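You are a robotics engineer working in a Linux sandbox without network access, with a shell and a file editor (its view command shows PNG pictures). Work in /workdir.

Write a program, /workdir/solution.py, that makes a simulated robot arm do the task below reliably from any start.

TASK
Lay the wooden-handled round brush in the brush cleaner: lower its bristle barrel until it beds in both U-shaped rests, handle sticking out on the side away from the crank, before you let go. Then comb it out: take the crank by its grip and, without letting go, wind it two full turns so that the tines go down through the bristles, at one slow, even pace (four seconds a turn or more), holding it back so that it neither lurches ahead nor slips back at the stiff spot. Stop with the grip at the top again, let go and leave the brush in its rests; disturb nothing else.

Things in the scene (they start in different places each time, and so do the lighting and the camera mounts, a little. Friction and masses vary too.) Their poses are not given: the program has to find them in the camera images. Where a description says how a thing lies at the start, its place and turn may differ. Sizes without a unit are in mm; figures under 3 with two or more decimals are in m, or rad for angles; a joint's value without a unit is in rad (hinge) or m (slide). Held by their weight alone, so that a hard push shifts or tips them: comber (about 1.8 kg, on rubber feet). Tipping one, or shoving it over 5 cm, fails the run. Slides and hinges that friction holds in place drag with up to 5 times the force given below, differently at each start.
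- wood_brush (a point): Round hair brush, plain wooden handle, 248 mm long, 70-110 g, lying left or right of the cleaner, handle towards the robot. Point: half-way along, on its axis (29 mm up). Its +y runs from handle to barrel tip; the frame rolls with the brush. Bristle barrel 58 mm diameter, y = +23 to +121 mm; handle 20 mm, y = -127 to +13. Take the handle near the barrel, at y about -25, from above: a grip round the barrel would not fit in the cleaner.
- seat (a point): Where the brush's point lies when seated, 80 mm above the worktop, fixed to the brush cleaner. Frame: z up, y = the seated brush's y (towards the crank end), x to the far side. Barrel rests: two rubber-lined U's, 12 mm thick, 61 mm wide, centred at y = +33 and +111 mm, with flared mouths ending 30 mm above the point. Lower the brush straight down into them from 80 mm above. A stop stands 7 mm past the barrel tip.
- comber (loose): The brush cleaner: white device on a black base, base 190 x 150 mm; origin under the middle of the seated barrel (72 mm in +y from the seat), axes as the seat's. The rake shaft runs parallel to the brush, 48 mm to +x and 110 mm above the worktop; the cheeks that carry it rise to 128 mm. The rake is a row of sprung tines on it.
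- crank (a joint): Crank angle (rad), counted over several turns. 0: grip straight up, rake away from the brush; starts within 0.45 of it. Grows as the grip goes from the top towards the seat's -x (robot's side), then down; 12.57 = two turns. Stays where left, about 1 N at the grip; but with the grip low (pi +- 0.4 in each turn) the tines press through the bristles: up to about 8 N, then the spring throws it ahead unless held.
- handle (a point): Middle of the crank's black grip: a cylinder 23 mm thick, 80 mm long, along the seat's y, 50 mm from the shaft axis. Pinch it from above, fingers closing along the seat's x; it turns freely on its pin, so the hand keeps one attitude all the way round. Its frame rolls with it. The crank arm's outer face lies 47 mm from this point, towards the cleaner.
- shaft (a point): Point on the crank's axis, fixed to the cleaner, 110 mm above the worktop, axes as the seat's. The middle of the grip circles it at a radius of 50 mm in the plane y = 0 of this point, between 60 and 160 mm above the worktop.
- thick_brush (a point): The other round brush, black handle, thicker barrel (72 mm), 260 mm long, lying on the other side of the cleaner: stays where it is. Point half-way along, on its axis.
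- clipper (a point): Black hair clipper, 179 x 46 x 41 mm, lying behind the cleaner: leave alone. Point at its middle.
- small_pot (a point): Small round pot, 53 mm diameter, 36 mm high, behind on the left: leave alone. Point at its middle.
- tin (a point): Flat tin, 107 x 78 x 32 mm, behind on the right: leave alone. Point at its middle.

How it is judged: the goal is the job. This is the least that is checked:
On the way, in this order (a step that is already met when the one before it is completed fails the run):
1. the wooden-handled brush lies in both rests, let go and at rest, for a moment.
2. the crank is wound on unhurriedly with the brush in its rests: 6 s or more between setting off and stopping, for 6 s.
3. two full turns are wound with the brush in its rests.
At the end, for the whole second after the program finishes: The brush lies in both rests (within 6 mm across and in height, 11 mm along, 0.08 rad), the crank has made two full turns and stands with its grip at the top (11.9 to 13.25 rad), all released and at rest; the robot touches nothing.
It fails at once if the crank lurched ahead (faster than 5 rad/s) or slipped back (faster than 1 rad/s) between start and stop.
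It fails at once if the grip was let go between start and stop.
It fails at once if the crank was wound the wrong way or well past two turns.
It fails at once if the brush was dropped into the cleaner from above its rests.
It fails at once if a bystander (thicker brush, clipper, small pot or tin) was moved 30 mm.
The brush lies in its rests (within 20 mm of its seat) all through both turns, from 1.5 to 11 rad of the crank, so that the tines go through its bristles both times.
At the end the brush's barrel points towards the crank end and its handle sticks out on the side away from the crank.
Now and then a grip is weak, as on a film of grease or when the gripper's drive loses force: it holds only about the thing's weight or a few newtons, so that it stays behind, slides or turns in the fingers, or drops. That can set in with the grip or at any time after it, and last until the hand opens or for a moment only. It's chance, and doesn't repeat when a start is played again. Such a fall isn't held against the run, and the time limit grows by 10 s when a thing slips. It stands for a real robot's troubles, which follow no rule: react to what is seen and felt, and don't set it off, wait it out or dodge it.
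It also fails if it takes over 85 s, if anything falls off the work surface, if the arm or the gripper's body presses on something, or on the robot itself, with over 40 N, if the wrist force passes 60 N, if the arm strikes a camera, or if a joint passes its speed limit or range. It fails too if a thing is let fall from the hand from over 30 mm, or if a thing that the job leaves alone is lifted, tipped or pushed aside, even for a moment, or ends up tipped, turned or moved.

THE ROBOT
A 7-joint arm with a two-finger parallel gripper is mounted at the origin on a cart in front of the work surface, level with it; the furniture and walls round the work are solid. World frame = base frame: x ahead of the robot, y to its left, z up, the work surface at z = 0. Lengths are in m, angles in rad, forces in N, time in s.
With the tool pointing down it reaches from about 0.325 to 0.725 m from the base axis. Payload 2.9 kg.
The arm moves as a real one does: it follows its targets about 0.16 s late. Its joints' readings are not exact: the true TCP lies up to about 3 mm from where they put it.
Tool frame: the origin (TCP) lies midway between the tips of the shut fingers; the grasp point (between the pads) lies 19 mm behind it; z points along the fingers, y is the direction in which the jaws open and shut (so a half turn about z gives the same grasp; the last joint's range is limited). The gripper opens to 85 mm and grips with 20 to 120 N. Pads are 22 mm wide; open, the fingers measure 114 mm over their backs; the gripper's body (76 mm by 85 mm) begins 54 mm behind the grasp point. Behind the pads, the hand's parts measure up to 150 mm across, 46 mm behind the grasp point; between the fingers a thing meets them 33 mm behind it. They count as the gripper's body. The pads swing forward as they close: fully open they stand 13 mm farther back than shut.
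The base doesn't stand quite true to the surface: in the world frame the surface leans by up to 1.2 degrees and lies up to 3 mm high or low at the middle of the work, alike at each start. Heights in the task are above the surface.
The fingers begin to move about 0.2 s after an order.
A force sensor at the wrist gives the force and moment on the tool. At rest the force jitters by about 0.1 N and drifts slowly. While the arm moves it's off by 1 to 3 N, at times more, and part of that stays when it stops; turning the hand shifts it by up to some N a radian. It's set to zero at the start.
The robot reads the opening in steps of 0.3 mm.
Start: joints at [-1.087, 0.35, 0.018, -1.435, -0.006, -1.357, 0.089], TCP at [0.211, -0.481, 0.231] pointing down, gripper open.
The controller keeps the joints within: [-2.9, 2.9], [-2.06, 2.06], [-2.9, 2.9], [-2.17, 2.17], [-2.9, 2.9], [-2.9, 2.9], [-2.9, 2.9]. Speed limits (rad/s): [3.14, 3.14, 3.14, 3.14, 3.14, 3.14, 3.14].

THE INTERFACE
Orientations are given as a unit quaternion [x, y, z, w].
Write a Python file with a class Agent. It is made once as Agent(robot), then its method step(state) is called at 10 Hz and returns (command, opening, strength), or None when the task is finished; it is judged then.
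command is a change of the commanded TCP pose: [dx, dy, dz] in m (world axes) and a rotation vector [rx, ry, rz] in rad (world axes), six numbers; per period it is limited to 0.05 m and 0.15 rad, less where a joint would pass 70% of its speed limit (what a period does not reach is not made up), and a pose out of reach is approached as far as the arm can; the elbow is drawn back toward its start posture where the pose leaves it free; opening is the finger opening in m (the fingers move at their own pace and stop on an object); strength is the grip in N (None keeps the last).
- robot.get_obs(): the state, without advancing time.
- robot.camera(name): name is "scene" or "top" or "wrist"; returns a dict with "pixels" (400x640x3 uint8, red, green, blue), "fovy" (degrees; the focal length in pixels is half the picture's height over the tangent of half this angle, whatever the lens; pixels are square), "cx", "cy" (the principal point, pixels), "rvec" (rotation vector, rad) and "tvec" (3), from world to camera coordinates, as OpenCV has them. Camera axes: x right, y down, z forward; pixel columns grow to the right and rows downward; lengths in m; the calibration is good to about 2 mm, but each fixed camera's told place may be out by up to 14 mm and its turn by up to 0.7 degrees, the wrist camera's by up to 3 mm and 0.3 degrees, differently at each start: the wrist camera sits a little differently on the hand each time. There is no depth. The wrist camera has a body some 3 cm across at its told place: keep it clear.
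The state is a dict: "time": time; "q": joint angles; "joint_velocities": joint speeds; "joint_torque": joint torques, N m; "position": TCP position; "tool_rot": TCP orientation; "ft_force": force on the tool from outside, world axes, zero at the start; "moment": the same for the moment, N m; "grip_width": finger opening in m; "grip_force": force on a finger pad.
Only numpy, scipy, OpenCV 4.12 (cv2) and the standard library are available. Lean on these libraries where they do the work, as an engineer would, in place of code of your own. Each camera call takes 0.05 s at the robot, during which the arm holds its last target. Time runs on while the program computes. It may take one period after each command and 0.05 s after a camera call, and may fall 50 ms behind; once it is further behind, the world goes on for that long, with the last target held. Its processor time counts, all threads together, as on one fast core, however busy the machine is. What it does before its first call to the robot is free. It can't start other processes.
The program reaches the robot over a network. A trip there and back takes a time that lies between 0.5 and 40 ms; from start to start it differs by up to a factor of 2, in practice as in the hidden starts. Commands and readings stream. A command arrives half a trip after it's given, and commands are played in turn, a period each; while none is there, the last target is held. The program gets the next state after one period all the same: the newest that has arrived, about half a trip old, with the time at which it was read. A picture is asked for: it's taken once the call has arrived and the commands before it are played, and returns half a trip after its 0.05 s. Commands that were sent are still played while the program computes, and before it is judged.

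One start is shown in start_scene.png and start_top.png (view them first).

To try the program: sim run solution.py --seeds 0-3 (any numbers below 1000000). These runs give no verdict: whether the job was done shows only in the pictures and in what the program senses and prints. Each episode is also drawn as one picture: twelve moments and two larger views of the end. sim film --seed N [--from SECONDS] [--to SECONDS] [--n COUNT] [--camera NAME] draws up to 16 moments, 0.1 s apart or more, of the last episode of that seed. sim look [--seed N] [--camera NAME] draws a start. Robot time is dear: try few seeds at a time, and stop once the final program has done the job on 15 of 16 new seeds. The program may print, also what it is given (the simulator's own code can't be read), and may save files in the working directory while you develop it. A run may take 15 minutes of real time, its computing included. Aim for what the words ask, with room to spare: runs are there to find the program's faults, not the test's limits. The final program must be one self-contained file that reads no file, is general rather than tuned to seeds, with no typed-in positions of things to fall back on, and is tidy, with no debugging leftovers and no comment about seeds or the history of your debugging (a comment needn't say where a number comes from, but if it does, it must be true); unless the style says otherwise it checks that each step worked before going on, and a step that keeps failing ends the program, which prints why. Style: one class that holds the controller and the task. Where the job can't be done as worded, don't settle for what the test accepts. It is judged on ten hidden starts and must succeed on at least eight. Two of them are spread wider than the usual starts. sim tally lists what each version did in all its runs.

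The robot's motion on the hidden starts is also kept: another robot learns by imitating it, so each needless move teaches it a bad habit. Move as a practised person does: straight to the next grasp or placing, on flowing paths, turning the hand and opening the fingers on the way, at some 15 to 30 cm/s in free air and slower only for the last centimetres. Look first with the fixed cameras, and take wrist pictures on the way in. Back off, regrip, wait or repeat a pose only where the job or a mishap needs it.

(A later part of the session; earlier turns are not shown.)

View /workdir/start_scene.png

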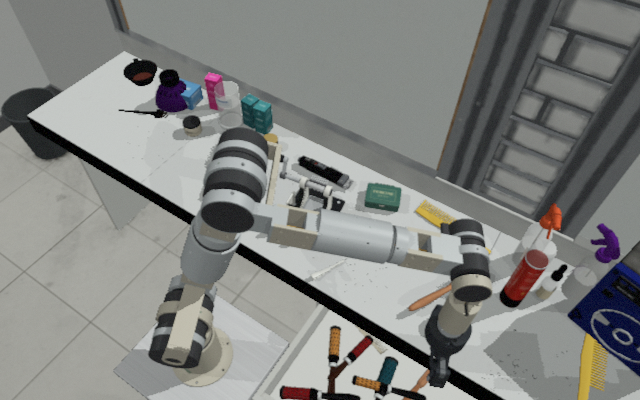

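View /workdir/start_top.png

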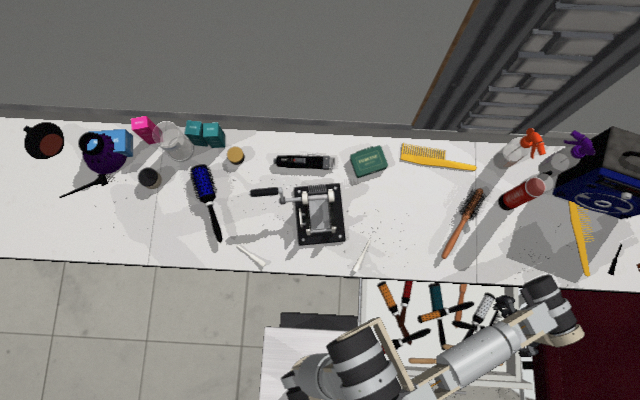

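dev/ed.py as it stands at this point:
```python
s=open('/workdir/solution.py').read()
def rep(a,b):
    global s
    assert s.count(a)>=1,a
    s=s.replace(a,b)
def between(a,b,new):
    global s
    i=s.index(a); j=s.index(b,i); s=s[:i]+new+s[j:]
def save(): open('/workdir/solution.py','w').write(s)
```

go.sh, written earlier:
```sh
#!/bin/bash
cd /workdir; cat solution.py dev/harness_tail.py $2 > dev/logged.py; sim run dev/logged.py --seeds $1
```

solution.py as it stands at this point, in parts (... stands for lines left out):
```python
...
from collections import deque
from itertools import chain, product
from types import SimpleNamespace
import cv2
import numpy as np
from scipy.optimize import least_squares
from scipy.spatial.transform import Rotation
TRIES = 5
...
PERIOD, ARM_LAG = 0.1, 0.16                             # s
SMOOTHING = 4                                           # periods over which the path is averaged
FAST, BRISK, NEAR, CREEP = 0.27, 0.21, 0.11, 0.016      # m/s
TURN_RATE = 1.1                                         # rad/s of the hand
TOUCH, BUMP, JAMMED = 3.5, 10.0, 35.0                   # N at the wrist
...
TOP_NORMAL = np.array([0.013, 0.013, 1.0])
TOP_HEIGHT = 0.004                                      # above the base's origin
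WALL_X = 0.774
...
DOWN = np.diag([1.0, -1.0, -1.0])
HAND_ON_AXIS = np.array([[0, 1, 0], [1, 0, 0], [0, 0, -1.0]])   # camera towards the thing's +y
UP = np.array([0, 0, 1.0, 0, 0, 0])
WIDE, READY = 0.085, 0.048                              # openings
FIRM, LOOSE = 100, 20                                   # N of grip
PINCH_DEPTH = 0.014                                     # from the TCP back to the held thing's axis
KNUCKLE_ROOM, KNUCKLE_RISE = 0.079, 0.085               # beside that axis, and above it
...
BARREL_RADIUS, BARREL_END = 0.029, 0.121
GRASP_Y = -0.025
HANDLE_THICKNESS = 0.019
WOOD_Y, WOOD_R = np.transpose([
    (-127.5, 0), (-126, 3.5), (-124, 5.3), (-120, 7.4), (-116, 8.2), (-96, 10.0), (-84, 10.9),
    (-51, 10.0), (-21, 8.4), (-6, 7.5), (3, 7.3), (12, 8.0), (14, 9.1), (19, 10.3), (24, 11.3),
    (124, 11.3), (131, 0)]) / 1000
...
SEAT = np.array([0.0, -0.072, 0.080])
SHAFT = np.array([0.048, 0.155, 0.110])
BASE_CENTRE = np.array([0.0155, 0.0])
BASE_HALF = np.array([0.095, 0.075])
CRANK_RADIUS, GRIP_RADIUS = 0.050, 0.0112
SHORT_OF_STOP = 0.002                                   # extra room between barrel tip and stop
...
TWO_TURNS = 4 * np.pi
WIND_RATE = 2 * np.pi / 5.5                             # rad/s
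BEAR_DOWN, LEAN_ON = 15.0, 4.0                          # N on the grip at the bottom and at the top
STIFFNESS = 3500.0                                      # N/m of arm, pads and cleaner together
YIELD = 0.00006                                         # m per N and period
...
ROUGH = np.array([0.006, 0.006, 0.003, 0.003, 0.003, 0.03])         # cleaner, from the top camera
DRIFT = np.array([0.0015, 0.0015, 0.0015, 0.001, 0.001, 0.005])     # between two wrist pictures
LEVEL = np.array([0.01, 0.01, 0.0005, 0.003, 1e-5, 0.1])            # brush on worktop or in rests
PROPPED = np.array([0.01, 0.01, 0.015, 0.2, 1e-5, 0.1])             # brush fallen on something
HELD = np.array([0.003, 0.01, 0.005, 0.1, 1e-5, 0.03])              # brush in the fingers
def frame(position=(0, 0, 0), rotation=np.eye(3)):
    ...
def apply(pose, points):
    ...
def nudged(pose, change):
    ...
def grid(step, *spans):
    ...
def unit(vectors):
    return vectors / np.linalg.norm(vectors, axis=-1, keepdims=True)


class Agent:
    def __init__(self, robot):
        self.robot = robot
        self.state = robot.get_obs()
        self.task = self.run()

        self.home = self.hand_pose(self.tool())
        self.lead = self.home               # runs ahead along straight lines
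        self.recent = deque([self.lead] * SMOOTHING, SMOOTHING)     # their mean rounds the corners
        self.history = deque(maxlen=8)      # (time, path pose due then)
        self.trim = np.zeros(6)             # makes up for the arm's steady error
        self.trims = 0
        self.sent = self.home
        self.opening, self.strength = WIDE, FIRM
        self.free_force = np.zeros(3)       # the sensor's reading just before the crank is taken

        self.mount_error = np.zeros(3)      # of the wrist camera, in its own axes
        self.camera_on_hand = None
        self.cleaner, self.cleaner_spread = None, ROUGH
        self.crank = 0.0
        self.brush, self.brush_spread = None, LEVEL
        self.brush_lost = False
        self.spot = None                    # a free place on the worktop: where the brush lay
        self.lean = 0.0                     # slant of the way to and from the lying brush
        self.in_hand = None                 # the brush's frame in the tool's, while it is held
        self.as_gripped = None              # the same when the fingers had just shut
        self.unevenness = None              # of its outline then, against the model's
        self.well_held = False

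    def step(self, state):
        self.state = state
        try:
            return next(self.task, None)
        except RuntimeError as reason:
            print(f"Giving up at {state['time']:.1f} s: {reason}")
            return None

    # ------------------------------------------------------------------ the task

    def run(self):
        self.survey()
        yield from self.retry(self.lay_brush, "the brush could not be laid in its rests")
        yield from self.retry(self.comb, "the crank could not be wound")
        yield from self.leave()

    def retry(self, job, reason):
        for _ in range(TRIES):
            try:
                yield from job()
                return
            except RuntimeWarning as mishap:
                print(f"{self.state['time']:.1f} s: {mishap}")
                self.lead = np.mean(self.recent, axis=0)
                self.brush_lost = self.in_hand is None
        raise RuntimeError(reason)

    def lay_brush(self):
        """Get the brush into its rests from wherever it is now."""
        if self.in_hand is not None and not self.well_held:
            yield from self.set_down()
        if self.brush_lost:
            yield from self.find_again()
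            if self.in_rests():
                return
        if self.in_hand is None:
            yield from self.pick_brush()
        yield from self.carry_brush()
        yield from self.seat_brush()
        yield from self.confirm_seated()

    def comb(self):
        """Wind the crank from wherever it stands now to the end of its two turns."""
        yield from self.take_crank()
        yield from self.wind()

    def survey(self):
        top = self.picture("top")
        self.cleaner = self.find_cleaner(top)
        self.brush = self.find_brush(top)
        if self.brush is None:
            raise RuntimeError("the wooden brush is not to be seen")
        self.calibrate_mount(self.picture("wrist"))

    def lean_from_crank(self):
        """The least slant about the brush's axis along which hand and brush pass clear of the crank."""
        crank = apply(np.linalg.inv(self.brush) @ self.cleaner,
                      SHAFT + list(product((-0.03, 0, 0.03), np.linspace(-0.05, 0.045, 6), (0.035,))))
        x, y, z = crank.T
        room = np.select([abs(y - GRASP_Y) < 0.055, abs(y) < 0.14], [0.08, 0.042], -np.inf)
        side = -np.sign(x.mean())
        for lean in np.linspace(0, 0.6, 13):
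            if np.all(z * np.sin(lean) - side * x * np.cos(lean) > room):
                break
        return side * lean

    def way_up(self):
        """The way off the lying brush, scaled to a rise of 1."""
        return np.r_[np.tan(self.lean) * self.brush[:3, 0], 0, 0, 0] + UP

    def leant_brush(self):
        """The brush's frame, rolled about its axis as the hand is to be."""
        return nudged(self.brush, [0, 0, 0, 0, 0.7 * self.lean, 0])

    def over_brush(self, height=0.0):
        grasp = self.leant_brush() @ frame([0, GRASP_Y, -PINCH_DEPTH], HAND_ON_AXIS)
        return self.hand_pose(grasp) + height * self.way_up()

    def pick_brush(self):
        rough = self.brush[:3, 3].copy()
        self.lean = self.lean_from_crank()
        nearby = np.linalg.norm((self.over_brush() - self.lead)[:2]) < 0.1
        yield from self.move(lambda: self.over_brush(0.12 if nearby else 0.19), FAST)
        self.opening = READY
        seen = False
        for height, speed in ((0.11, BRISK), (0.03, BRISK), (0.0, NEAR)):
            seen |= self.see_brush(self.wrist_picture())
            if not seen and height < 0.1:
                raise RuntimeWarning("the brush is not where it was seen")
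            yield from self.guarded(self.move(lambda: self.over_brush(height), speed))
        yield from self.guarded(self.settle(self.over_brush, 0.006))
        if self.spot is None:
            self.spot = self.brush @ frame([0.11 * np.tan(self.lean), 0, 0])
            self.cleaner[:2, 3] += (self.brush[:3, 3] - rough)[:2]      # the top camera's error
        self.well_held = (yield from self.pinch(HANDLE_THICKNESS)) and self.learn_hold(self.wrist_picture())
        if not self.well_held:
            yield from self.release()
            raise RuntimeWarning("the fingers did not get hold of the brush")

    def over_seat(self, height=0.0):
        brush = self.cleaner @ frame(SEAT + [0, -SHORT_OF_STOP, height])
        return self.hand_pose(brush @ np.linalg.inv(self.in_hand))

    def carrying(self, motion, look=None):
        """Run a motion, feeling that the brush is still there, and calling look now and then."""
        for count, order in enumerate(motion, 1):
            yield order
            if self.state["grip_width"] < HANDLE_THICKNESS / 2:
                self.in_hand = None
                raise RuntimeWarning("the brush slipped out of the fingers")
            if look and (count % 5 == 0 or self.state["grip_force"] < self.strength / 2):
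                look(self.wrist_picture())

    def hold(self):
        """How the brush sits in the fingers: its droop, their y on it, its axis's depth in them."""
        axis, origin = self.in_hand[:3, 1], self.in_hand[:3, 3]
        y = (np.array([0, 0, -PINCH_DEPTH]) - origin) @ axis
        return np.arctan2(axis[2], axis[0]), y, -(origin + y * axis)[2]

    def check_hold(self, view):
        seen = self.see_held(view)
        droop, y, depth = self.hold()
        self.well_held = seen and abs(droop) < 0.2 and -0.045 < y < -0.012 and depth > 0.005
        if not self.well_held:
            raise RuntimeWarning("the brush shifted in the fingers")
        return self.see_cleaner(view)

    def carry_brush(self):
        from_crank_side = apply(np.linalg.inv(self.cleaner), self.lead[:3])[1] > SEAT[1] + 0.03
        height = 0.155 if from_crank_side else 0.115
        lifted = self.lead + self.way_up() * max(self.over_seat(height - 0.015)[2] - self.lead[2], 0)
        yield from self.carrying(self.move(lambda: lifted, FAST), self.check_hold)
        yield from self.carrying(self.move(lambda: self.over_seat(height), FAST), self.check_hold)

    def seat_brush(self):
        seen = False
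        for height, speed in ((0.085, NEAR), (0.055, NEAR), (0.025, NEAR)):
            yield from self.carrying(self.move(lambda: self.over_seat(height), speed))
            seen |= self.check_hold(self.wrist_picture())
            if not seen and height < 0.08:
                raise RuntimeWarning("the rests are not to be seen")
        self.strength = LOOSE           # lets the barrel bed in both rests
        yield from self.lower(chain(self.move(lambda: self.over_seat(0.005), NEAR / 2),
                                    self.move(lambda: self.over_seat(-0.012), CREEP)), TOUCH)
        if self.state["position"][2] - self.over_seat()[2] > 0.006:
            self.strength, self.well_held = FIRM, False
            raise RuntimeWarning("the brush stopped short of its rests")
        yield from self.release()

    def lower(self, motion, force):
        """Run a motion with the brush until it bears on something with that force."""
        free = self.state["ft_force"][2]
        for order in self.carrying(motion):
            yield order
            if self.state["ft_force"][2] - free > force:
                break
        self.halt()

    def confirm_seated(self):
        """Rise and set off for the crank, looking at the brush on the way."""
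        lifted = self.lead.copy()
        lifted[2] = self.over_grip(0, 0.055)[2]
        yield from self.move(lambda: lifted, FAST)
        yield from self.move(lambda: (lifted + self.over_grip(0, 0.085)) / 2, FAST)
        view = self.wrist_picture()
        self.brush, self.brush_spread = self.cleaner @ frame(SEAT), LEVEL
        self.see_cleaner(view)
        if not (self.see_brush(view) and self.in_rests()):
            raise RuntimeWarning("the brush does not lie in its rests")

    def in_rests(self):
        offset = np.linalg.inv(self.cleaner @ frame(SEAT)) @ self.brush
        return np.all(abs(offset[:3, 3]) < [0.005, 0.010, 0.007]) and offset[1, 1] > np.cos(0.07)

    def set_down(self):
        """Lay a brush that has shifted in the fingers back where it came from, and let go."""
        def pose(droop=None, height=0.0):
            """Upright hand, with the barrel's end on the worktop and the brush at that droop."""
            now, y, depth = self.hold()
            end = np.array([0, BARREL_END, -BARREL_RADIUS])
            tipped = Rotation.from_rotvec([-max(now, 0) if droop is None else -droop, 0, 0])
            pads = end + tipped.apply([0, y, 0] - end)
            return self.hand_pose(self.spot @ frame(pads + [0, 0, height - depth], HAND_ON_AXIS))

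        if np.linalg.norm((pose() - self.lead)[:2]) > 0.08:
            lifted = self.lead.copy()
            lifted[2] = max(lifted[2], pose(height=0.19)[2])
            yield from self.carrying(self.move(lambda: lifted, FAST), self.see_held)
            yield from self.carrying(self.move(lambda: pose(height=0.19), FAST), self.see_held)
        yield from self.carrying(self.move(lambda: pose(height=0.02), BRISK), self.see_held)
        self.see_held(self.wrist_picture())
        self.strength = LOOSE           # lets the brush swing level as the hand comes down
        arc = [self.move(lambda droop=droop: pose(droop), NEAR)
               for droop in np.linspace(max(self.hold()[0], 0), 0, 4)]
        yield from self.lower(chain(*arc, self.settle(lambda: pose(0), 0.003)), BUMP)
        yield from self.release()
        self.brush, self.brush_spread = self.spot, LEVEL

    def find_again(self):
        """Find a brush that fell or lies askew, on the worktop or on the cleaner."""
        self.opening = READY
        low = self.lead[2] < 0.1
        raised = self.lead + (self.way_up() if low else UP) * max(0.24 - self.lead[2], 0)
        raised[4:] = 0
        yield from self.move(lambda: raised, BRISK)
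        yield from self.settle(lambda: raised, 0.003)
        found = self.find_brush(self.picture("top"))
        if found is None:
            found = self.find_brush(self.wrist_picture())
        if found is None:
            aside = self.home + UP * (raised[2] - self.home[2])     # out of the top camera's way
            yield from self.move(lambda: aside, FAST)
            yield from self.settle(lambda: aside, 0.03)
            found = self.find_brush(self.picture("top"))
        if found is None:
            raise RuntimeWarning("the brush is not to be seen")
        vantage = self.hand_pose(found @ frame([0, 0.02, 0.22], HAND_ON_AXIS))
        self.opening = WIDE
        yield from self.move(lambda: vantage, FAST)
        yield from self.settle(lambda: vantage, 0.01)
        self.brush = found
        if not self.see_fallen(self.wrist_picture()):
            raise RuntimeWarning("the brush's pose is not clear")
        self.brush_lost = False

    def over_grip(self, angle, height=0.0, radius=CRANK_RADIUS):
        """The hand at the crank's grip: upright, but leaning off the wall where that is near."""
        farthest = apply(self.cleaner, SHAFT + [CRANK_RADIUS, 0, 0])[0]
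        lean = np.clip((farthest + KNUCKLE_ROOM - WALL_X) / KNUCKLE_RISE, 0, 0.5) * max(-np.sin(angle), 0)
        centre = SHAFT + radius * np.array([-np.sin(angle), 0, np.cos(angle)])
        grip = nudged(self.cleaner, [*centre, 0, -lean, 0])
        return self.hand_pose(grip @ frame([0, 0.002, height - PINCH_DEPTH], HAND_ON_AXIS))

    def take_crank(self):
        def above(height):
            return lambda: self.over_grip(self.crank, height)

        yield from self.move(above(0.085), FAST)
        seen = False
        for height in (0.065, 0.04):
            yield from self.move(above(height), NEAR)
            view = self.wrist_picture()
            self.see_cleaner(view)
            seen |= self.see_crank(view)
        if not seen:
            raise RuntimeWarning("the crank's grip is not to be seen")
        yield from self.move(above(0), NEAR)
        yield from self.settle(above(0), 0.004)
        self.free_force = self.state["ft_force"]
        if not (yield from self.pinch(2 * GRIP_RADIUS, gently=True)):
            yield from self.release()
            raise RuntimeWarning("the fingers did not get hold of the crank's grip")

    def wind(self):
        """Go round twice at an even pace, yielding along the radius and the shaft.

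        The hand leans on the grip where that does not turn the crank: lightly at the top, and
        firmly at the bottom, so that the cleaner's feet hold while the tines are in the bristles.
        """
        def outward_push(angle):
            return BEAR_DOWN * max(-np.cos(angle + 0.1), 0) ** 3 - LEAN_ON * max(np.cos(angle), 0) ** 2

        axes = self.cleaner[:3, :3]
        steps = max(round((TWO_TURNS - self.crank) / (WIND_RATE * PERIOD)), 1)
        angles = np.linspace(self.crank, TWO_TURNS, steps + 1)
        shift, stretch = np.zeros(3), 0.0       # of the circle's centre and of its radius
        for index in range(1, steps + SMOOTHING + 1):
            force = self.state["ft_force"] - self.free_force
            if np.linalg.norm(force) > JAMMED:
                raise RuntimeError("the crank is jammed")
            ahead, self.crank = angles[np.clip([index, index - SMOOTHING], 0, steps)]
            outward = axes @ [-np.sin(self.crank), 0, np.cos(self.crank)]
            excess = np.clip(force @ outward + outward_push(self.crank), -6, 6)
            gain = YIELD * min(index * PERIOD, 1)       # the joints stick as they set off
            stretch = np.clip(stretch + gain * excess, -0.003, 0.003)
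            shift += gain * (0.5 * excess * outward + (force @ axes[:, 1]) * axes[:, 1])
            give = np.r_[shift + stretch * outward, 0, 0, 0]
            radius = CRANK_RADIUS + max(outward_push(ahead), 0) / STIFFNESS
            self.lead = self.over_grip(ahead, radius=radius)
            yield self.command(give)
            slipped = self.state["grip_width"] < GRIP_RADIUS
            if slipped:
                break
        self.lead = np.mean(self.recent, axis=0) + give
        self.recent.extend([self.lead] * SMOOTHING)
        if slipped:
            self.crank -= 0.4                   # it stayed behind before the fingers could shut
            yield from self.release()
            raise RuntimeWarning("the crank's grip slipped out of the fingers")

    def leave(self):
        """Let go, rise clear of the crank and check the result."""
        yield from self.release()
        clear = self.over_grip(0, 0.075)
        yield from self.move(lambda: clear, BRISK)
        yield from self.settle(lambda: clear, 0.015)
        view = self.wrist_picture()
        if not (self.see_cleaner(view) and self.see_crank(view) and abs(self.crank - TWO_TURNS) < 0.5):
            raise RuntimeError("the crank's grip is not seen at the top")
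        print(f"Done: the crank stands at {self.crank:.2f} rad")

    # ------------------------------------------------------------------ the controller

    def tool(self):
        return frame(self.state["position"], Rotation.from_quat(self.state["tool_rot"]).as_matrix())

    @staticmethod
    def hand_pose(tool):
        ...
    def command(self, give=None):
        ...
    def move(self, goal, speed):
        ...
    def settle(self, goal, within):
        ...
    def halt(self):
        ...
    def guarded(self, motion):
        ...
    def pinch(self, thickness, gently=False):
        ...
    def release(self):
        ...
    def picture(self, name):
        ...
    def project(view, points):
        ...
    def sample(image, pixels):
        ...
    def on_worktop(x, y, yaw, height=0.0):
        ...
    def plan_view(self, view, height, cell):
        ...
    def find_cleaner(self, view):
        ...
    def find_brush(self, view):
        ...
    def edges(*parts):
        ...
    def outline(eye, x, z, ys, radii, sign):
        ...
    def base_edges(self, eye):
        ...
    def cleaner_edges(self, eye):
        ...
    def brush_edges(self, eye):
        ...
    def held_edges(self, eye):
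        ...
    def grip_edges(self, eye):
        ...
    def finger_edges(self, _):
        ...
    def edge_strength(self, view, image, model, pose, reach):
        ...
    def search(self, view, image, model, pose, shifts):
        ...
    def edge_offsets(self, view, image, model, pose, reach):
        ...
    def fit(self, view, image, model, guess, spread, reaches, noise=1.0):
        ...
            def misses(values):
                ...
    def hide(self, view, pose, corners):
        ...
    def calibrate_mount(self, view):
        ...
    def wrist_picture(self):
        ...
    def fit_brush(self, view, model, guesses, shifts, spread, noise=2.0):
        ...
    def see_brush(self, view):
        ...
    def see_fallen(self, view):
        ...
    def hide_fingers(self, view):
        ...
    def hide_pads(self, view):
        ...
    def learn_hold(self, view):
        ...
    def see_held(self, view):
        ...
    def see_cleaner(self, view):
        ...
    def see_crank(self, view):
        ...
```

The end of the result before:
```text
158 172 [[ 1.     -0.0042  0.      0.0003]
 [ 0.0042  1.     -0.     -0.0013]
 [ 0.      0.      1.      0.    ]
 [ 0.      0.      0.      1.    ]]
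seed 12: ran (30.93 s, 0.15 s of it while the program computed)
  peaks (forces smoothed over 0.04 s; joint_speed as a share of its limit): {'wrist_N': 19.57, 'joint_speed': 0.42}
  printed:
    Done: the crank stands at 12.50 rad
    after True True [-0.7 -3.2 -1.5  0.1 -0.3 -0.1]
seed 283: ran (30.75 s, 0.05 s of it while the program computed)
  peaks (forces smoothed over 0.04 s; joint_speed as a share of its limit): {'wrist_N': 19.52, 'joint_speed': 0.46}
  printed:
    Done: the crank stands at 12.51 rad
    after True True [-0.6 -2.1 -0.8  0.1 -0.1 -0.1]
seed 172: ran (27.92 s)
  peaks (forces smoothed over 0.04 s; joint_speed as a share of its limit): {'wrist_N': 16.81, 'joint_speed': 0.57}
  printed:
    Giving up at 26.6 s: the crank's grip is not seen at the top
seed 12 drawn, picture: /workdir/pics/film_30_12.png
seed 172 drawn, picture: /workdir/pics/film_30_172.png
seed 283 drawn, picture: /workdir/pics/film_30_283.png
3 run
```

```bash
cd /workdir/dev; for k in -1 -2 -3; do echo == $k; python3 show.py $k n | tail -9 | cut -c1-120; python3 show.py $k w 3 | cut -c1-130; done; sim tally | tail -3
```

View /workdir/pics/film_30_172.png

```text
== -1
13.1 cleaner_edges [592.6 -65.7  -4.5 -15.7   0.8  -0.5] 63 105
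13.1 grip_edges [693.3  68.4 151.8 -15.8   0.8  -0.5] 44 48
13.46 cleaner_edges [592.3 -66.1  -5.4 -15.7   0.8  -0.5] 43 69
13.46 grip_edges [692.9  68.1 151.  -15.9  13.1  -0.6] 39 48
27.82 cleaner_edges [587.4 -65.5  -5.7 -15.    0.8  -0.5] 45 72
27.82 grip_edges [679.4  71.9 152.  -15.    0.8  -0.5] 34 48
27.82 end [587.4 -65.5  -5.7 -15.    0.8  -0.5]
29.33 cleaner_edges [590.5 -65.1  -3.5 -14.9   0.7  -0.4] 85 104
29.33 brush_edges [ 571.9 -136.3   76.2  -14.8    0.8   -0.5] 151 159
15.12 th-0.21 rad  3.5 tan  0.5 [0.2 0.3 3.5] [ 0.  -0.  -0.1] [-0.  0. -0.] [694.9  69.3 137.6] w20.2 f98
15.42 th-0.21 rad  6.4 tan -3.6 [4.9 0.8 5.5] [ 0.2 -0.8 -0. ] [0.  0.  0.2] [692.8  69.9 137.9] w20.2 f98
15.72 th0.13 rad 10.6 tan -4.0 [ 2.6  0.4 11. ] [ 0.  -0.5 -0. ] [-0.1  0.1  0.9] [680.8  73.4 138.3] w20.2 f98
16.02 th0.47 rad 10.4 tan -3.0 [-2.1 -1.1 10.6] [-0.3  0.4 -0.3] [-0.9  0.1  2.2] [661.2  80.6 131.6] w20.2 f99
16.32 th0.82 rad  5.0 tan -2.4 [-2.  -1.1  5.2] [-0.1  0.4 -0.1] [-2.3 -0.1  2.8] [646.3  82.5 121.3] w20.2 f98
16.62 th1.16 rad -3.5 tan -2.7 [ 4.3 -0.   1.1] [ 0.  -0.8 -0. ] [-2.4 -0.2  1.9] [638.8  84.3 109.9] w20.2 f98
16.92 th1.50 rad -4.0 tan -2.4 [ 4.2 -0.5  2.1] [-0.1 -0.6  0. ] [-1.5 -0.3  1.1] [634.1  85.3  97.5] w20.2 f98
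17.22 th1.84 rad -2.1 tan -2.1 [ 1.4 -2.6  2.6] [-0.4 -0.2  0. ] [-1.1 -0.7  0.7] [634.3  85.   79.7] w20.2 f98
17.52 th2.18 rad -8.1 tan -1.8 [5.6 0.2 6.1] [ 0.1 -0.9  0. ] [-0.2 -0.7  0.7] [640.8  82.8  61.3] w20.2 f98
17.82 th2.53 rad-10.0 tan -2.9 [ 3.4 -0.6  9.8] [-0.1 -0.6  0. ] [ 0.1 -0.7  0.8] [652.2  79.6  48.4] w20.2 f99
18.12 th2.87 rad-12.5 tan -7.2 [-3.5 -0.8 14. ] [-0.5  0.6 -0. ] [ 0.2 -0.9  0.3] [665.1  77.6  39.3] w20.2 f99
18.42 th3.21 rad-14.9 tan -5.6 [-6.6 -3.3 14.5] [-1.   1.1 -0.1] [ 0.4 -1.3  0.3] [680.2  74.   35.7] w20.2 f99
18.72 th3.55 rad-15.3 tan  0.8 [-5.4 -2.6 14.3] [-0.8  0.7 -0.2] [ 0.2 -1.5  1.5] [700.4  68.5  37.2] w20.2 f99
19.02 th3.90 rad-11.5 tan -0.8 [-8.5 -2.6  7.8] [-0.6  1.2 -0.4] [-0.8 -2.   2.7] [712.1  63.   45. ] w20.2 f99
19.32 th4.24 rad  4.1 tan -4.4 [ 1.7  0.5 -5.8] [ 0.2  0.3 -0. ] [-0.4 -2.1  2.1] [724.2  59.6  59.1] w20.2 f98
19.62 th4.58 rad  2.6 tan -3.7 [ 2.   1.3 -4. ] [0.2 0.3 0.1] [ 0.4 -2.   1.7] [733.2  58.7  82.9] w20.2 f98
19.92 th4.92 rad -0.7 tan -3.5 [ 0.   2.9 -3.5] [0.7 0.5 0.2] [ 0.8 -1.6  1.8] [732.7  59.   99.5] w20.2 f98
20.22 th5.27 rad -2.5 tan -3.8 [-0.1  3.3 -4.5] [0.7 0.5 0.2] [ 0.1 -1.   1.5] [727.3  59.9 114.8] w20.2 f98
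20.52 th5.61 rad -5.5 tan -3.0 [-1.1 -0.  -6.2] [0.4 0.7 0. ] [-0.7 -0.7  0.4] [715.   62.  130.7] w20.2 f98
20.82 th5.95 rad -6.5 tan -3.8 [ 1.4 -0.  -7.4] [0.4 0.1 0.1] [-0.9 -0.7 -1.3] [699.9  65.  140.1] w20.2 f98
21.12 th6.29 rad -4.5 tan -3.0 [ 3.   2.  -4.5] [ 0.7 -0.4  0. ] [-0.2 -0.5 -2.7] [685.6  69.6 142.6] w20.2 f98
21.42 th6.63 rad 15.4 tan -7.4 [ 1.7  3.  17.1] [ 0.4 -0.2  0.4] [ 0.5  0.  -1.7] [671.2  76.6 137.8] w20.2 f101
21.72 th6.98 rad 18.3 tan -7.0 [-6.3  2.9 18.6] [0.2 1.2 0.2] [ 0.1  0.6 -0. ] [653.6  83.2 130.5] w20.2 f101
22.02 th7.32 rad  9.4 tan -3.6 [-6.3 -1.4  7.9] [-0.1  1.2 -0.1] [-0.9  0.5  1.1] [640.   84.1 115.6] w20.2 f100
22.32 th7.66 rad  5.5 tan -2.7 [-4.9 -0.7  3.7] [-0.1  0.9 -0.1] [-2.4  0.3  1.5] [633.4  85.6  99.9] w20.2 f99
22.62 th8.00 rad  4.6 tan -3.9 [-5.1 -2.2  3.2] [-0.3  1.  -0.2] [-3.7  0.   1.1] [632.3  85.7  88.4] w20.2 f99
22.92 th8.35 rad  3.3 tan -3.1 [-4.4 -1.8  1.2] [-0.3  0.7 -0.2] [-4.9 -0.3 -0.2] [635.2  84.6  71.7] w20.2 f99
23.22 th8.69 rad -7.9 tan -2.9 [3.2 1.2 7.8] [ 0.2 -0.6 -0.1] [-4.5 -0.1 -1.1] [645.6  81.3  53.6] w20.2 f100
23.52 th9.03 rad-10.9 tan -3.2 [ 1.2  1.3 11.3] [ 0.1 -0.3 -0.1] [-3.7  0.2 -1.8] [661.1  76.7  42.5] w20.2 f100
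23.82 th9.37 rad-13.8 tan -7.9 [-7.2 -1.9 14.2] [-0.8  1.2 -0.4] [-2.8 -0.1 -2.2] [672.   75.5  36.3] w20.2 f101
24.12 th9.71 rad-16.7 tan -0.8 [-5.5 -1.3 15.8] [-0.8  0.7 -0.4] [-2.  -0.2 -1.3] [694.6  69.7  35.8] w20.2 f101
24.42 th10.06 rad-13.9 tan -1.2 [-9.1 -2.7 10.5] [-0.7  1.4 -0.6] [-2.2 -0.5  0.4] [708.8  64.4  42.6] w20.2 f101
24.72 th10.40 rad -1.6 tan -3.4 [-3.3 -1.1 -1.9] [ 0.   0.8 -0.5] [-2.7 -0.9  1.4] [720.5  59.4  53.7] w20.2 f99
25.02 th10.74 rad  3.3 tan -3.7 [ 2.2  0.8 -4.4] [ 0.2  0.2 -0.1] [-1.6 -0.8  1.3] [730.6  58.   75.1] w20.2 f98
25.32 th11.08 rad  2.4 tan -3.9 [ 2.7  1.5 -3.7] [0.4 0.1 0.1] [-0.9 -0.5  1.8] [732.2  58.1  92.3] w20.2 f98
25.62 th11.43 rad -3.2 tan -3.6 [-1.4  1.1 -4.6] [ 0.4  0.8 -0. ] [-1.6 -0.2  2.1] [728.   59.6 109. ] w20.2 f99
25.92 th11.77 rad -4.3 tan -3.6 [-0.6  1.1 -5.5] [0.4 0.6 0. ] [-2.9 -0.   1.5] [718.   62.7 123.7] w20.2 f98
26.22 th12.11 rad -5.8 tan -3.0 [ 0.1  0.6 -6.5] [0.6 0.3 0.1] [-3.8 -0.1  0.2] [704.   62.5 138.7] w20.2 f98
26.52 th12.45 rad -5.7 tan -3.2 [ 2.5  1.4 -6. ] [ 0.6 -0.2  0. ] [-3.8  0.  -1.5] [689.8  66.9 143.2] w20.2 f98
== -2
13.56 cleaner_edges [607.6 -62.1  -5.2 -10.8   0.8  -0.4] 82 102
13.56 grip_edges [692.7  80.7 152.3 -10.8   0.8  -0.4] 43 48
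13.82 cleaner_edges [607.2 -62.5  -5.5 -10.8   0.8  -0.5] 53 76
13.82 grip_edges [692.4  80.4 152.1 -10.9   8.4  -0.5] 40 48
28.07 cleaner_edges [602.5 -60.3  -5.7 -10.4   0.8  -0.5] 44 68
28.07 grip_edges [683.2  83.9 152.4 -10.4   0.8  -0.5] 36 48
28.07 end [602.5 -60.3  -5.7 -10.4   0.8  -0.5]
29.57 cleaner_edges [606.1 -60.   -4.  -10.4   0.9  -0.4] 82 98
29.57 brush_edges [ 593.  -133.5   75.   -10.3    0.8   -0.5] 146 159
15.47 th-0.13 rad  3.8 tan  0.1 [0.4 0.3 3.8] [-0.1 -0.1 -0. ] [-0.  0. -0.] [694.3  82.4 138.7] w20.2 f98
15.77 th-0.13 rad  7.1 tan -2.7 [3.6 1.6 6.6] [ 0.2 -0.8  0. ] [0.  0.1 0.2] [691.   83.  138.8] w20.2 f98
16.07 th0.21 rad 14.7 tan -4.4 [ 1.2  2.  15.3] [ 0.2 -0.2  0. ] [-0.2  0.2  1.1] [679.2  86.1 137.5] w20.2 f99
16.37 th0.55 rad  9.9 tan -2.6 [-3.  -0.7  9.7] [-0.2  0.5 -0.1] [-1.1  0.2  2.2] [658.4  90.  129.2] w20.2 f99
16.67 th0.90 rad  2.1 tan -2.7 [0.1 0.3 3.4] [ 0. -0. -0.] [-2.1  0.2  2.4] [645.6  90.9 117.7] w20.2 f98
16.97 th1.24 rad -4.2 tan -3.3 [5.1 0.  1.7] [ 0.  -1.   0.1] [-1.5  0.2  1.3] [638.9  91.9 106.8] w20.2 f98
17.27 th1.58 rad -2.0 tan -2.9 [ 2.  -1.4  2.9] [-0.2 -0.4  0.1] [-0.6  0.1  0.8] [636.4  92.2  94.8] w20.2 f98
17.57 th1.93 rad -2.8 tan -3.0 [ 1.6 -1.5  3.8] [-0.3 -0.2  0.1] [-0.3 -0.2  0.6] [638.4  91.5  74.2] w20.2 f98
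17.87 th2.27 rad -9.6 tan -3.4 [ 5.2 -0.4  8.8] [-0.1 -1.1  0.2] [ 0.8 -0.3  1.2] [646.3  89.8  58. ] w20.2 f99
18.17 th2.61 rad-10.6 tan -2.4 [ 3.2 -1.  10.4] [-0.2 -0.5  0.2] [ 1.  -0.4  1.5] [659.6  87.3  46.1] w20.2 f99
18.47 th2.96 rad-13.4 tan -8.7 [-6.1 -1.1 14.7] [-0.8  1.1 -0. ] [ 0.7 -0.5  1.1] [670.8  87.3  37.9] w20.2 f99
18.77 th3.30 rad-18.1 tan -4.0 [-6.8 -0.5 17.2] [-0.8  1.   0. ] [ 0.6 -0.8  1.6] [690.   84.1  34.8] w20.2 f100
19.07 th3.64 rad-15.7 tan -0.9 [-8.3 -2.8 13.3] [-0.9  1.1 -0.1] [-0.1 -1.2  2.8] [707.1  80.   39.7] w20.2 f99
19.37 th3.99 rad -0.4 tan -3.6 [-2.6 -1.9 -2.4] [-0.3  0.8 -0.1] [-0.9 -1.6  2.9] [718.3  75.6  47.2] w20.2 f98
19.67 th4.33 rad  4.2 tan -4.6 [ 2.1 -0.1 -5.8] [0.2 0.4 0.1] [ 0.1 -1.8  1.8] [730.5  73.6  63.7] w20.2 f98
19.97 th4.67 rad  1.2 tan -3.5 [ 1.1  0.7 -3.6] [0.1 0.4 0.1] [ 0.7 -1.6  1.5] [738.4  74.5  87.6] w20.2 f98
20.27 th5.01 rad -0.5 tan -3.4 [ 0.5  2.9 -3.4] [0.6 0.7 0.3] [ 1.  -1.2  1.4] [736.   75.2 104.1] w20.2 f98
20.57 th5.36 rad -2.0 tan -3.7 [ 0.6  3.3 -4.2] [0.6 0.5 0.2] [ 0.4 -0.6  0.9] [728.3  76.9 118.7] w20.2 f98
20.87 th5.70 rad -5.9 tan -3.3 [-0.5  0.1 -6.8] [0.3 0.6 0.2] [-0.4 -0.5 -0.6] [714.3  77.2 134.7] w20.2 f98
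21.17 th6.04 rad -6.1 tan -2.4 [ 0.9 -0.1 -6.5] [0.3 0.  0.3] [-0.3 -0.5 -2.4] [698.9  80.5 140.8] w20.2 f98
21.47 th6.39 rad -5.3 tan -2.9 [ 3.5  1.7 -5. ] [ 0.4 -0.5  0.4] [ 0.7 -0.1 -3.1] [683.   85.  140.9] w20.2 f98
21.77 th6.73 rad 17.0 tan -5.9 [-2.1  3.3 17.8] [0.4 0.3 0.3] [ 1.2  0.5 -1.8] [668.9  89.  136.3] w20.2 f101
22.07 th7.07 rad 16.9 tan -4.7 [-8.8  2.1 15.2] [0.2 1.6 0.1] [ 0.7  1.1 -0.2] [650.9  92.5 126.3] w20.2 f101
22.37 th7.42 rad  9.8 tan -3.0 [-7.6  0.2  6.8] [ 0.   1.3 -0. ] [-0.5  1.1  0.9] [639.5  93.  110.9] w20.2 f100
22.67 th7.76 rad  5.4 tan -2.7 [-5.1  0.3  3.2] [-0.   0.9 -0. ] [-2.   1.1  1.1] [634.9  93.5  96. ] w20.2 f99
22.97 th8.10 rad  4.3 tan -3.6 [-5.  -1.1  2.4] [-0.2  0.9  0. ] [-3.3  1.   0.5] [634.9  93.3  83.2] w20.2 f99
23.27 th8.45 rad -3.0 tan -3.7 [0.4 0.3 4.8] [-0.1 -0.1  0.2] [-3.9  0.8 -0.6] [641.   92.   64.1] w20.2 f99
23.57 th8.79 rad -9.2 tan -2.7 [3.3 1.4 9. ] [ 0.1 -0.6  0.2] [-3.2  1.1 -1.1] [652.9  89.5  49.6] w20.2 f100
23.87 th9.13 rad-12.5 tan -8.2 [-4.3  0.3 14.3] [-0.3  0.8  0. ] [-2.6  1.2 -1.9] [667.   87.8  40.3] w20.2 f101
24.17 th9.48 rad-16.1 tan -6.8 [-7.6 -1.2 15.7] [-0.5  1.2 -0. ] [-1.7  1.2 -1.9] [683.9  85.1  36.5] w20.2 f101
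24.47 th9.82 rad-18.5 tan -2.1 [-9.1 -0.2 16.2] [-0.6  1.2 -0.1] [-1.4  1.2 -0.3] [704.5  82.1  38.4] w20.2 f101
24.77 th10.16 rad-13.1 tan -1.4 [-9.9 -2.4  8.7] [-0.5  1.4 -0.4] [-1.9  0.9  1.3] [717.6  76.9  46.5] w20.2 f100
25.07 th10.51 rad  3.7 tan -6.0 [ 0.4  0.2 -7. ] [ 0.3  0.5 -0.2] [-1.4  0.9  1.2] [728.8  73.8  58.1] w19.9 f98
25.37 th10.85 rad  3.1 tan -4.0 [ 2.5  0.7 -4.4] [0.2 0.3 0. ] [-0.4  1.1  1.3] [737.7  73.9  82.2] w19.9 f98
25.67 th11.19 rad -1.0 tan -3.2 [-0.4  1.4 -3.3] [ 0.3  0.6 -0. ] [-0.   1.3  1.9] [736.7  74.8  99.3] w19.9 f99
25.97 th11.54 rad -2.6 tan -3.4 [-0.4  0.6 -4.2] [ 0.3  0.6 -0. ] [-1.   1.4  2. ] [730.6  76.2 114.8] w19.9 f99
26.27 th11.88 rad -7.4 tan -2.8 [-2.5 -1.3 -7.5] [ 0.   1.  -0.1] [-2.2  1.4  1.2] [717.   78.1 131. ] w19.9 f98
26.57 th12.22 rad -6.3 tan -3.2 [ 0.9  0.5 -7. ] [0.5 0.1 0.1] [-2.9  1.5 -0.2] [702.4  78.5 141.1] w19.9 f98
26.87 th12.57 rad -5.3 tan -2.8 [ 2.8  1.8 -5.3] [ 0.7 -0.4  0. ] [-2.6  1.8 -1.9] [690.1  81.1 143.7] w19.9 f98
== -3
9.32 held_edges [621.5  32.7 129.8   2.4   0.9  -1.1] 56 58
9.32 cleaner_edges [616.9 102.7  -4.6   1.8   1.   -0.3] 56 78
11.78 cleaner_edges [615.9 103.7  -5.1   1.9   0.9  -0.3] 116 132
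11.78 brush_edges [619.3  33.1  76.    2.3   1.   -0.3] 159 165
12.54 cleaner_edges [613.5 102.8  -6.3   2.    0.9  -0.3] 75 100
12.54 grip_edges [641.9 259.8 149.8   2.    0.9  -0.3] 41 48
12.9 cleaner_edges [613.2 102.3  -6.8   2.    0.9  -0.4] 46 64
12.9 grip_edges [641.7 259.3 149.3   2.2 -18.4  -0.4] 38 48
26.56 cleaner_edges [611.7 102.3  -7.4   2.4   0.9  -0.4] 28 59
14.46 th0.33 rad  2.5 tan -3.4 [2.4 1.1 3.5] [ 0.1 -0.4 -0. ] [ 0.  0. -0.] [641.9 261.7 136.1] w19.9 f98
14.76 th0.33 rad  4.1 tan -3.0 [1.5 0.9 4.9] [ 0.1 -0.2 -0. ] [ 0.   0.1 -0. ] [639.  261.6 134.9] w19.9 f98
15.06 th0.68 rad  3.7 tan -3.3 [0.3 0.1 5. ] [-0. -0. -0.] [-0.1  0.1  0.1] [627.  261.  127.7] w19.9 f98
15.36 th1.02 rad  1.6 tan -2.6 [ 0.  -0.3  3. ] [-0.1 -0.  -0.1] [-0.3  0.1  0.2] [615.6 260.3 114.8] w19.9 f98
15.66 th1.36 rad -1.0 tan -2.5 [ 1.5 -0.4  2.2] [-0.1 -0.3 -0.1] [-0.1  0.   0.1] [609.5 259.8 100. ] w19.9 f98
15.96 th1.71 rad -1.1 tan -2.5 [ 0.7 -1.4  2.6] [-0.3 -0.1 -0.1] [ 0.1 -0.2  0.1] [608.4 259.6  86.8] w19.9 f98
16.26 th2.05 rad -7.7 tan -2.5 [5.6 1.1 5.8] [ 0.2 -0.9 -0.1] [ 0.7 -0.3  0.4] [613.1 259.4  66.9] w19.9 f98
16.56 th2.39 rad-10.6 tan -2.5 [5.4 1.  9.5] [ 0.  -0.9 -0. ] [ 1.4 -0.2  1.3] [622.7 259.7  52.9] w19.9 f99
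16.86 th2.73 rad-10.9 tan -2.9 [ 1.7  0.2 11.1] [-0.1 -0.3 -0.1] [ 1.  -0.2  1.3] [637.2 260.4  42.5] w19.9 f99
17.16 th3.08 rad-14.5 tan -8.4 [-7.4 -2.1 15. ] [-0.9  1.4 -0.2] [ 0.6 -0.4  1.1] [647.6 262.8  36. ] w19.9 f99
17.46 th3.42 rad-12.0 tan -2.2 [-5.4 -2.7 10.9] [-0.7  0.9 -0.2] [ 0.3 -0.8  1. ] [664.  262.4  36.8] w19.9 f99
17.76 th3.76 rad -7.0 tan -2.2 [-5.9 -3.3  4.4] [-0.6  1.  -0.2] [-0.1 -1.2  1. ] [678.6 262.   42.5] w19.9 f98
18.06 th4.11 rad -2.9 tan -2.9 [-4.1 -1.1 -0.8] [-0.2  0.9 -0.2] [-0.5 -1.5  1. ] [689.7 262.5  49.2] w19.9 f98
18.36 th4.45 rad  2.8 tan -3.8 [ 1.7  0.3 -4.4] [ 0.1 -0.1 -0. ] [-0.1 -1.5  0.4] [706.1 263.5  70.6] w19.9 f98
18.66 th4.79 rad  3.4 tan -4.0 [ 3.7  1.5 -3.7] [ 0.3 -0.4  0.1] [ 0.9 -1.1  0.2] [708.7 264.1  91.4] w19.9 f98
18.96 th5.14 rad  1.4 tan -3.6 [ 2.7  1.9 -2.8] [ 0.3 -0.4  0. ] [ 1.4 -0.8  0.4] [705.  264.1 107.7] w19.9 f98
19.26 th5.48 rad  0.4 tan -3.6 [ 2.7  2.1 -2.3] [ 0.4 -0.4  0. ] [ 1.1 -0.6  0.3] [696.1 263.9 121.9] w19.9 f98
19.56 th5.82 rad  1.1 tan -3.4 [ 3.6  3.2 -0.6] [ 0.6 -0.6  0.1] [ 0.9 -0.1 -0.1] [682.6 263.4 132.5] w19.9 f98
19.86 th6.16 rad -1.6 tan -3.8 [ 3.6  2.6 -2.1] [ 0.5 -0.5  0.1] [ 0.8  0.5 -1.1] [667.2 262.8 138.2] w19.9 f98
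20.16 th6.51 rad  6.1 tan -3.5 [2.  3.2 6.8] [ 0.5 -0.4  0.1] [ 1.1  1.1 -1.1] [648.6 262.1 138. ] w19.9 f99
20.46 th6.85 rad  5.8 tan -3.0 [-0.6  1.1  6.6] [0.2 0.  0.1] [ 1.   1.3 -0.4] [632.4 261.3 132.2] w19.9 f99
20.76 th7.19 rad  3.3 tan -3.6 [-0.4  0.9  4.9] [0.2 0.1 0. ] [0.7 1.5 0.1] [618.7 260.5 120.8] w19.9 f99
21.06 th7.54 rad  5.4 tan -2.3 [-4.4 -1.9  3.9] [-0.4  0.8 -0. ] [-0.4  1.3  0.5] [610.  259.9 104.7] w19.9 f99
21.36 th7.88 rad  4.6 tan -2.6 [-4.6 -1.5  2.5] [-0.4  0.8  0. ] [-1.7  1.1  0.2] [607.6 259.6  91.2] w19.9 f99
21.66 th8.22 rad  2.7 tan -3.2 [-3.7 -1.9  2. ] [-0.4  0.7  0.1] [-2.7  0.7 -0.7] [609.3 259.5  76.1] w19.9 f99
21.96 th8.57 rad -7.6 tan -2.4 [4.2 0.8 6.8] [ 0.1 -0.7  0.1] [-2.2  0.8 -1.2] [618.1 259.5  57.3] w19.9 f99
22.26 th8.91 rad -9.4 tan -2.3 [2.6 0.6 9.3] [ 0.  -0.4  0.1] [-1.6  1.1 -1.8] [632.5 260.   45. ] w19.9 f100
22.56 th9.25 rad-13.7 tan -9.3 [-6.8 -2.4 15.1] [-1.   1.2 -0. ] [-1.   1.  -2.5] [643.5 263.   36.5] w19.9 f100
22.86 th9.59 rad-14.3 tan -3.8 [-6.1 -1.5 13.4] [-0.8  1.  -0. ] [-0.1  0.6 -2.5] [660.8 263.1  35.3] w19.9 f100
23.16 th9.94 rad-14.0 tan -1.9 [-8.6 -2.1 11.3] [-0.6  1.4 -0.1] [ 0.3  0.2 -1.4] [677.5 263.   40.7] w19.9 f100
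23.46 th10.28 rad -5.7 tan -2.3 [-5.8 -1.6  2. ] [-0.4  1.1 -0.1] [ 0.  -0.1 -0.2] [689.7 262.5  47.8] w19.9 f99
23.76 th10.62 rad  3.3 tan -4.8 [ 1.3 -0.2 -5.7] [ 0.1  0.  -0. ] [ 0.1 -0.2  0.3] [700.9 263.   59.4] w19.9 f98
24.06 th10.97 rad  3.4 tan -3.8 [ 3.3  1.9 -3.9] [ 0.3 -0.4 -0. ] [1.1 0.2 0.6] [709.5 263.9  84.7] w19.9 f98
24.36 th11.31 rad  2.6 tan -4.0 [ 3.7  1.2 -3. ] [ 0.3 -0.3 -0.1] [1.7 0.4 1.4] [707.6 264.1 103. ] w19.9 f98
24.66 th11.65 rad -0.9 tan -4.5 [ 2.1  0.7 -4.1] [ 0.2 -0.1 -0.2] [1.2 0.6 1.9] [699.8 264.1 118.4] w19.9 f98
24.96 th11.99 rad -2.1 tan -3.9 [ 2.1  1.1 -3.8] [ 0.2 -0.2 -0.1] [0.1 0.9 1.5] [687.  263.7 130.5] w19.9 f98
25.26 th12.34 rad -5.1 tan -3.3 [ 2.   0.6 -5.7] [ 0.1 -0.3  0. ] [-0.8  1.   0.2] [671.4 263.  137.8] w19.9 f98
version 12, dev/logged.py: 2 runs, on seeds 11-12; peak wrist force 42 N, highest fall 0 mm, largest shift of a thing to be left alone 0 mm
version 13, dev/logged.py: 3 runs, on seeds 12,172,283; peak wrist force 20 N, highest fall 0 mm, largest shift of a thing to be left alone 0 mm
The program as it stands hasn't run.
```

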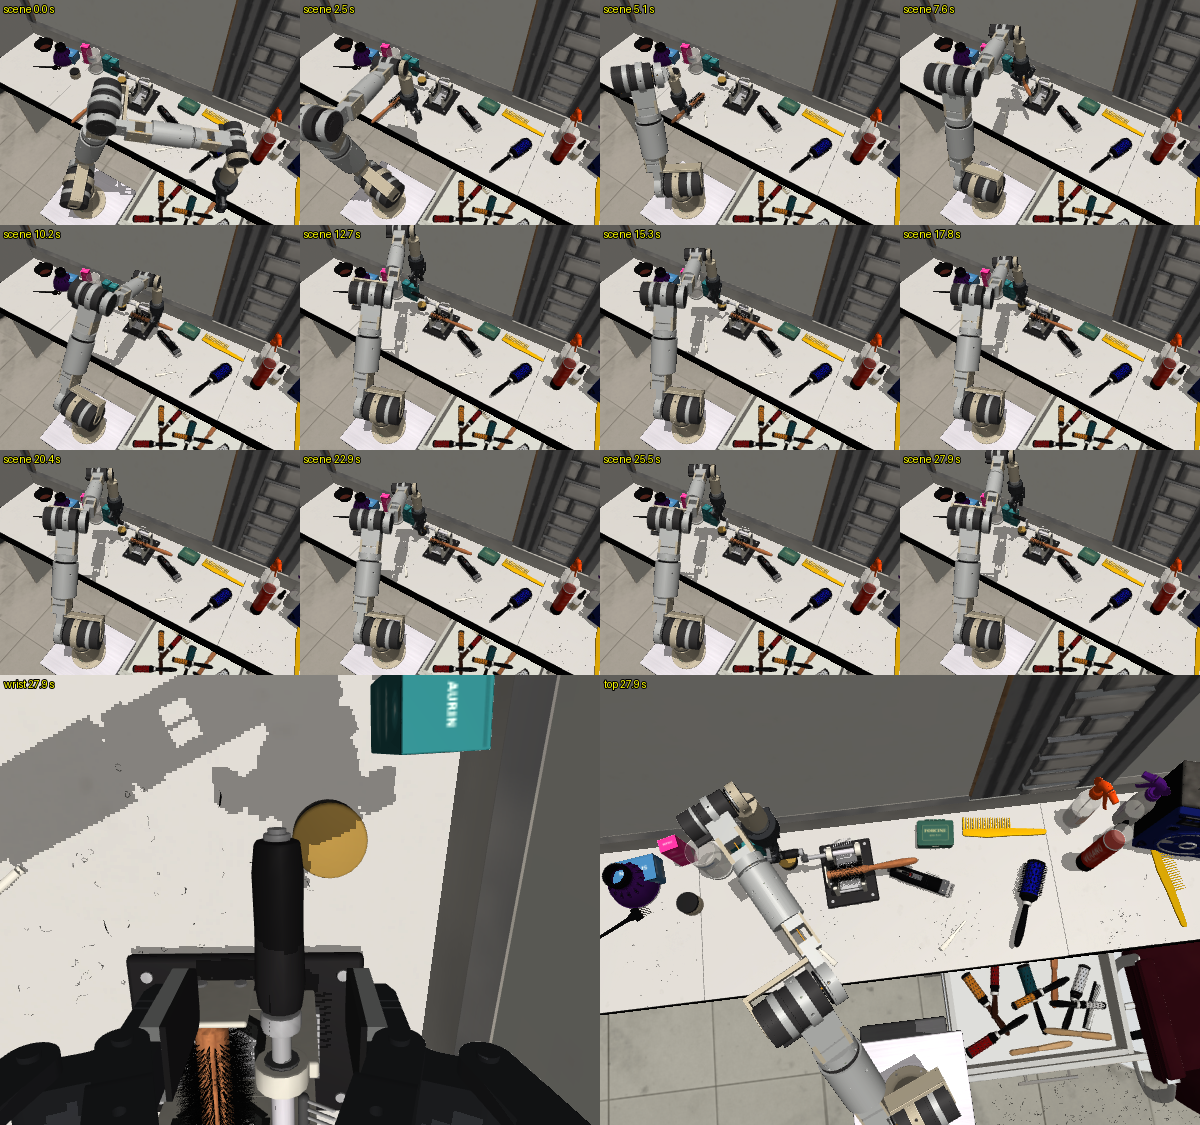

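```bash
cd /workdir/dev; cat > e23.py <<'E'
import ed
from ed import *
between('''        if not (self.see_cleaner(view) and self.see_crank(view) and abs''','    # ------------------------------------------------------------------ the controller','''        self.see_cleaner(view)
        if not (self.see_crank(view) and abs(self.crank - TWO_TURNS) < 0.5):
            raise RuntimeError("the crank's grip is not seen at the top")
        top = self.picture("top")
        fit = self.fit(top, top.warmth, self.brush_edges, self.seat_from_top, LEVEL, (4, 2))
        if fit.agree < fit.shown / 2:
            raise RuntimeError("the brush is not seen in its rests")
        print(f"Done: the brush lies in its rests and the crank stands at {self.crank:.2f} rad")

''')
rep('''        self.cleaner = self.find_cleaner(top)
''','''        self.cleaner = self.find_cleaner(top)
        self.seat_from_top = self.cleaner @ frame(SEAT)
''')
rep('''        self.crank = 0.0
''','''        self.seat_from_top = None           # where the top camera, with its errors, puts the seat
        self.crank = 0.0
''')
rep('''        lifted = self.lead + self.way_up() * max(self.over_seat(height - 0.015)[2] - self.lead[2], 0)
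''','''        rise = max(self.over_seat(height - 0.015)[2] - self.lead[2], 0)
        lifted = self.lead + rise * self.way_up()
''')
save()
E
python3 e23.py; ./go.sh 185,13 dev/inj2.py; for k in -1 -2; do python3 show.py $k n | grep -E 'grip_|cleaner_' | tail -10 | cut -c1-120; done
```

```text
seed 185: ran (39.97 s, 0.09 s of it while the program computed)
  peaks (forces smoothed over 0.04 s; joint_speed as a share of its limit): {'wrist_N': 16.4, 'joint_speed': 0.64}
  printed:
    4.5 s: the brush shifted in the fingers
    8.8 s: the brush shifted in the fingers
    26.1 s: the crank's grip slipped out of the fingers
    Done: the brush lies in its rests and the crank stands at 12.56 rad
    after True True [-0.3 -1.2  1.1  0.1  0.   0.3]
seed 13: ran (32.11 s, 0.1 s of it while the program computed)
  peaks (forces smoothed over 0.04 s; joint_speed as a share of its limit): {'wrist_N': 16.58, 'joint_speed': 0.43}
  printed:
    18.1 s: the crank's grip slipped out of the fingers
    Done: the brush lies in its rests and the crank stands at 12.55 rad
    after True True [-0.6 -4.2 -4.   0.   0.1 -0.3]
seed 13 drawn, picture: /workdir/pics/film_32_13.png
seed 185 drawn, picture: /workdir/pics/film_32_185.png
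2 run
18.45 grip_edges [666.3  82.3 152.3  -4.1   0.8  -0.4] 48 48
18.7 cleaner_edges [596.8 -69.7  -5.9  -4.2   0.8  -0.4] 54 75
18.7 grip_edges [666.   81.7 151.7  -4.2  10.2  -0.4] 42 48
26.46 cleaner_edges [596.4 -69.7  -5.2  -3.8   0.7  -0.4] 40 59
26.46 grip_edges [705.9  79.   95.3  -4.7  64.3  -1. ] 46 48
27.01 cleaner_edges [596.4 -69.4  -4.5  -3.7   0.7  -0.4] 29 45
27.01 grip_edges [ 705.8   79.5   96.5  178.6   81.1 -177.6] 46 48
36.96 cleaner_edges [595.3 -69.8  -5.6  -3.6   0.7  -0.4] 27 59
36.96 grip_edges [656.4  83.1 153.9  -3.7   0.7  -0.4] 39 48
38.52 cleaner_edges [598.2 -69.4  -3.9  -3.4   0.7  -0.3] 90 100
10.23 grip_edges [523.4 269.8 150.5  -8.2   0.6  -0.4] 42 48
10.59 cleaner_edges [433.1 124.3  -5.8  -8.2   0.6  -0.4] 44 67
10.59 grip_edges [523.  269.1 149.6  -8.4  22.5  -0.5] 36 48
18.54 cleaner_edges [432.6 126.   -4.7  -8.3   0.6  -0.4] 43 64
18.54 grip_edges [552.5 265.8  94.5  -9.2  63.8  -1. ] 48 48
19.09 cleaner_edges [432.7 126.7  -3.8  -8.4   0.6  -0.4] 30 47
19.09 grip_edges [ 552.5  266.3   91.3  173.7   79.4 -177.9] 46 48
29.15 cleaner_edges [432.4 125.4  -5.1  -8.6   0.6  -0.4] 35 58
29.15 grip_edges [505.6 272.3 152.8  -8.6   0.6  -0.4] 35 48
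30.71 cleaner_edges [435.9 125.9  -3.1  -8.8   0.6  -0.3] 83 101
```

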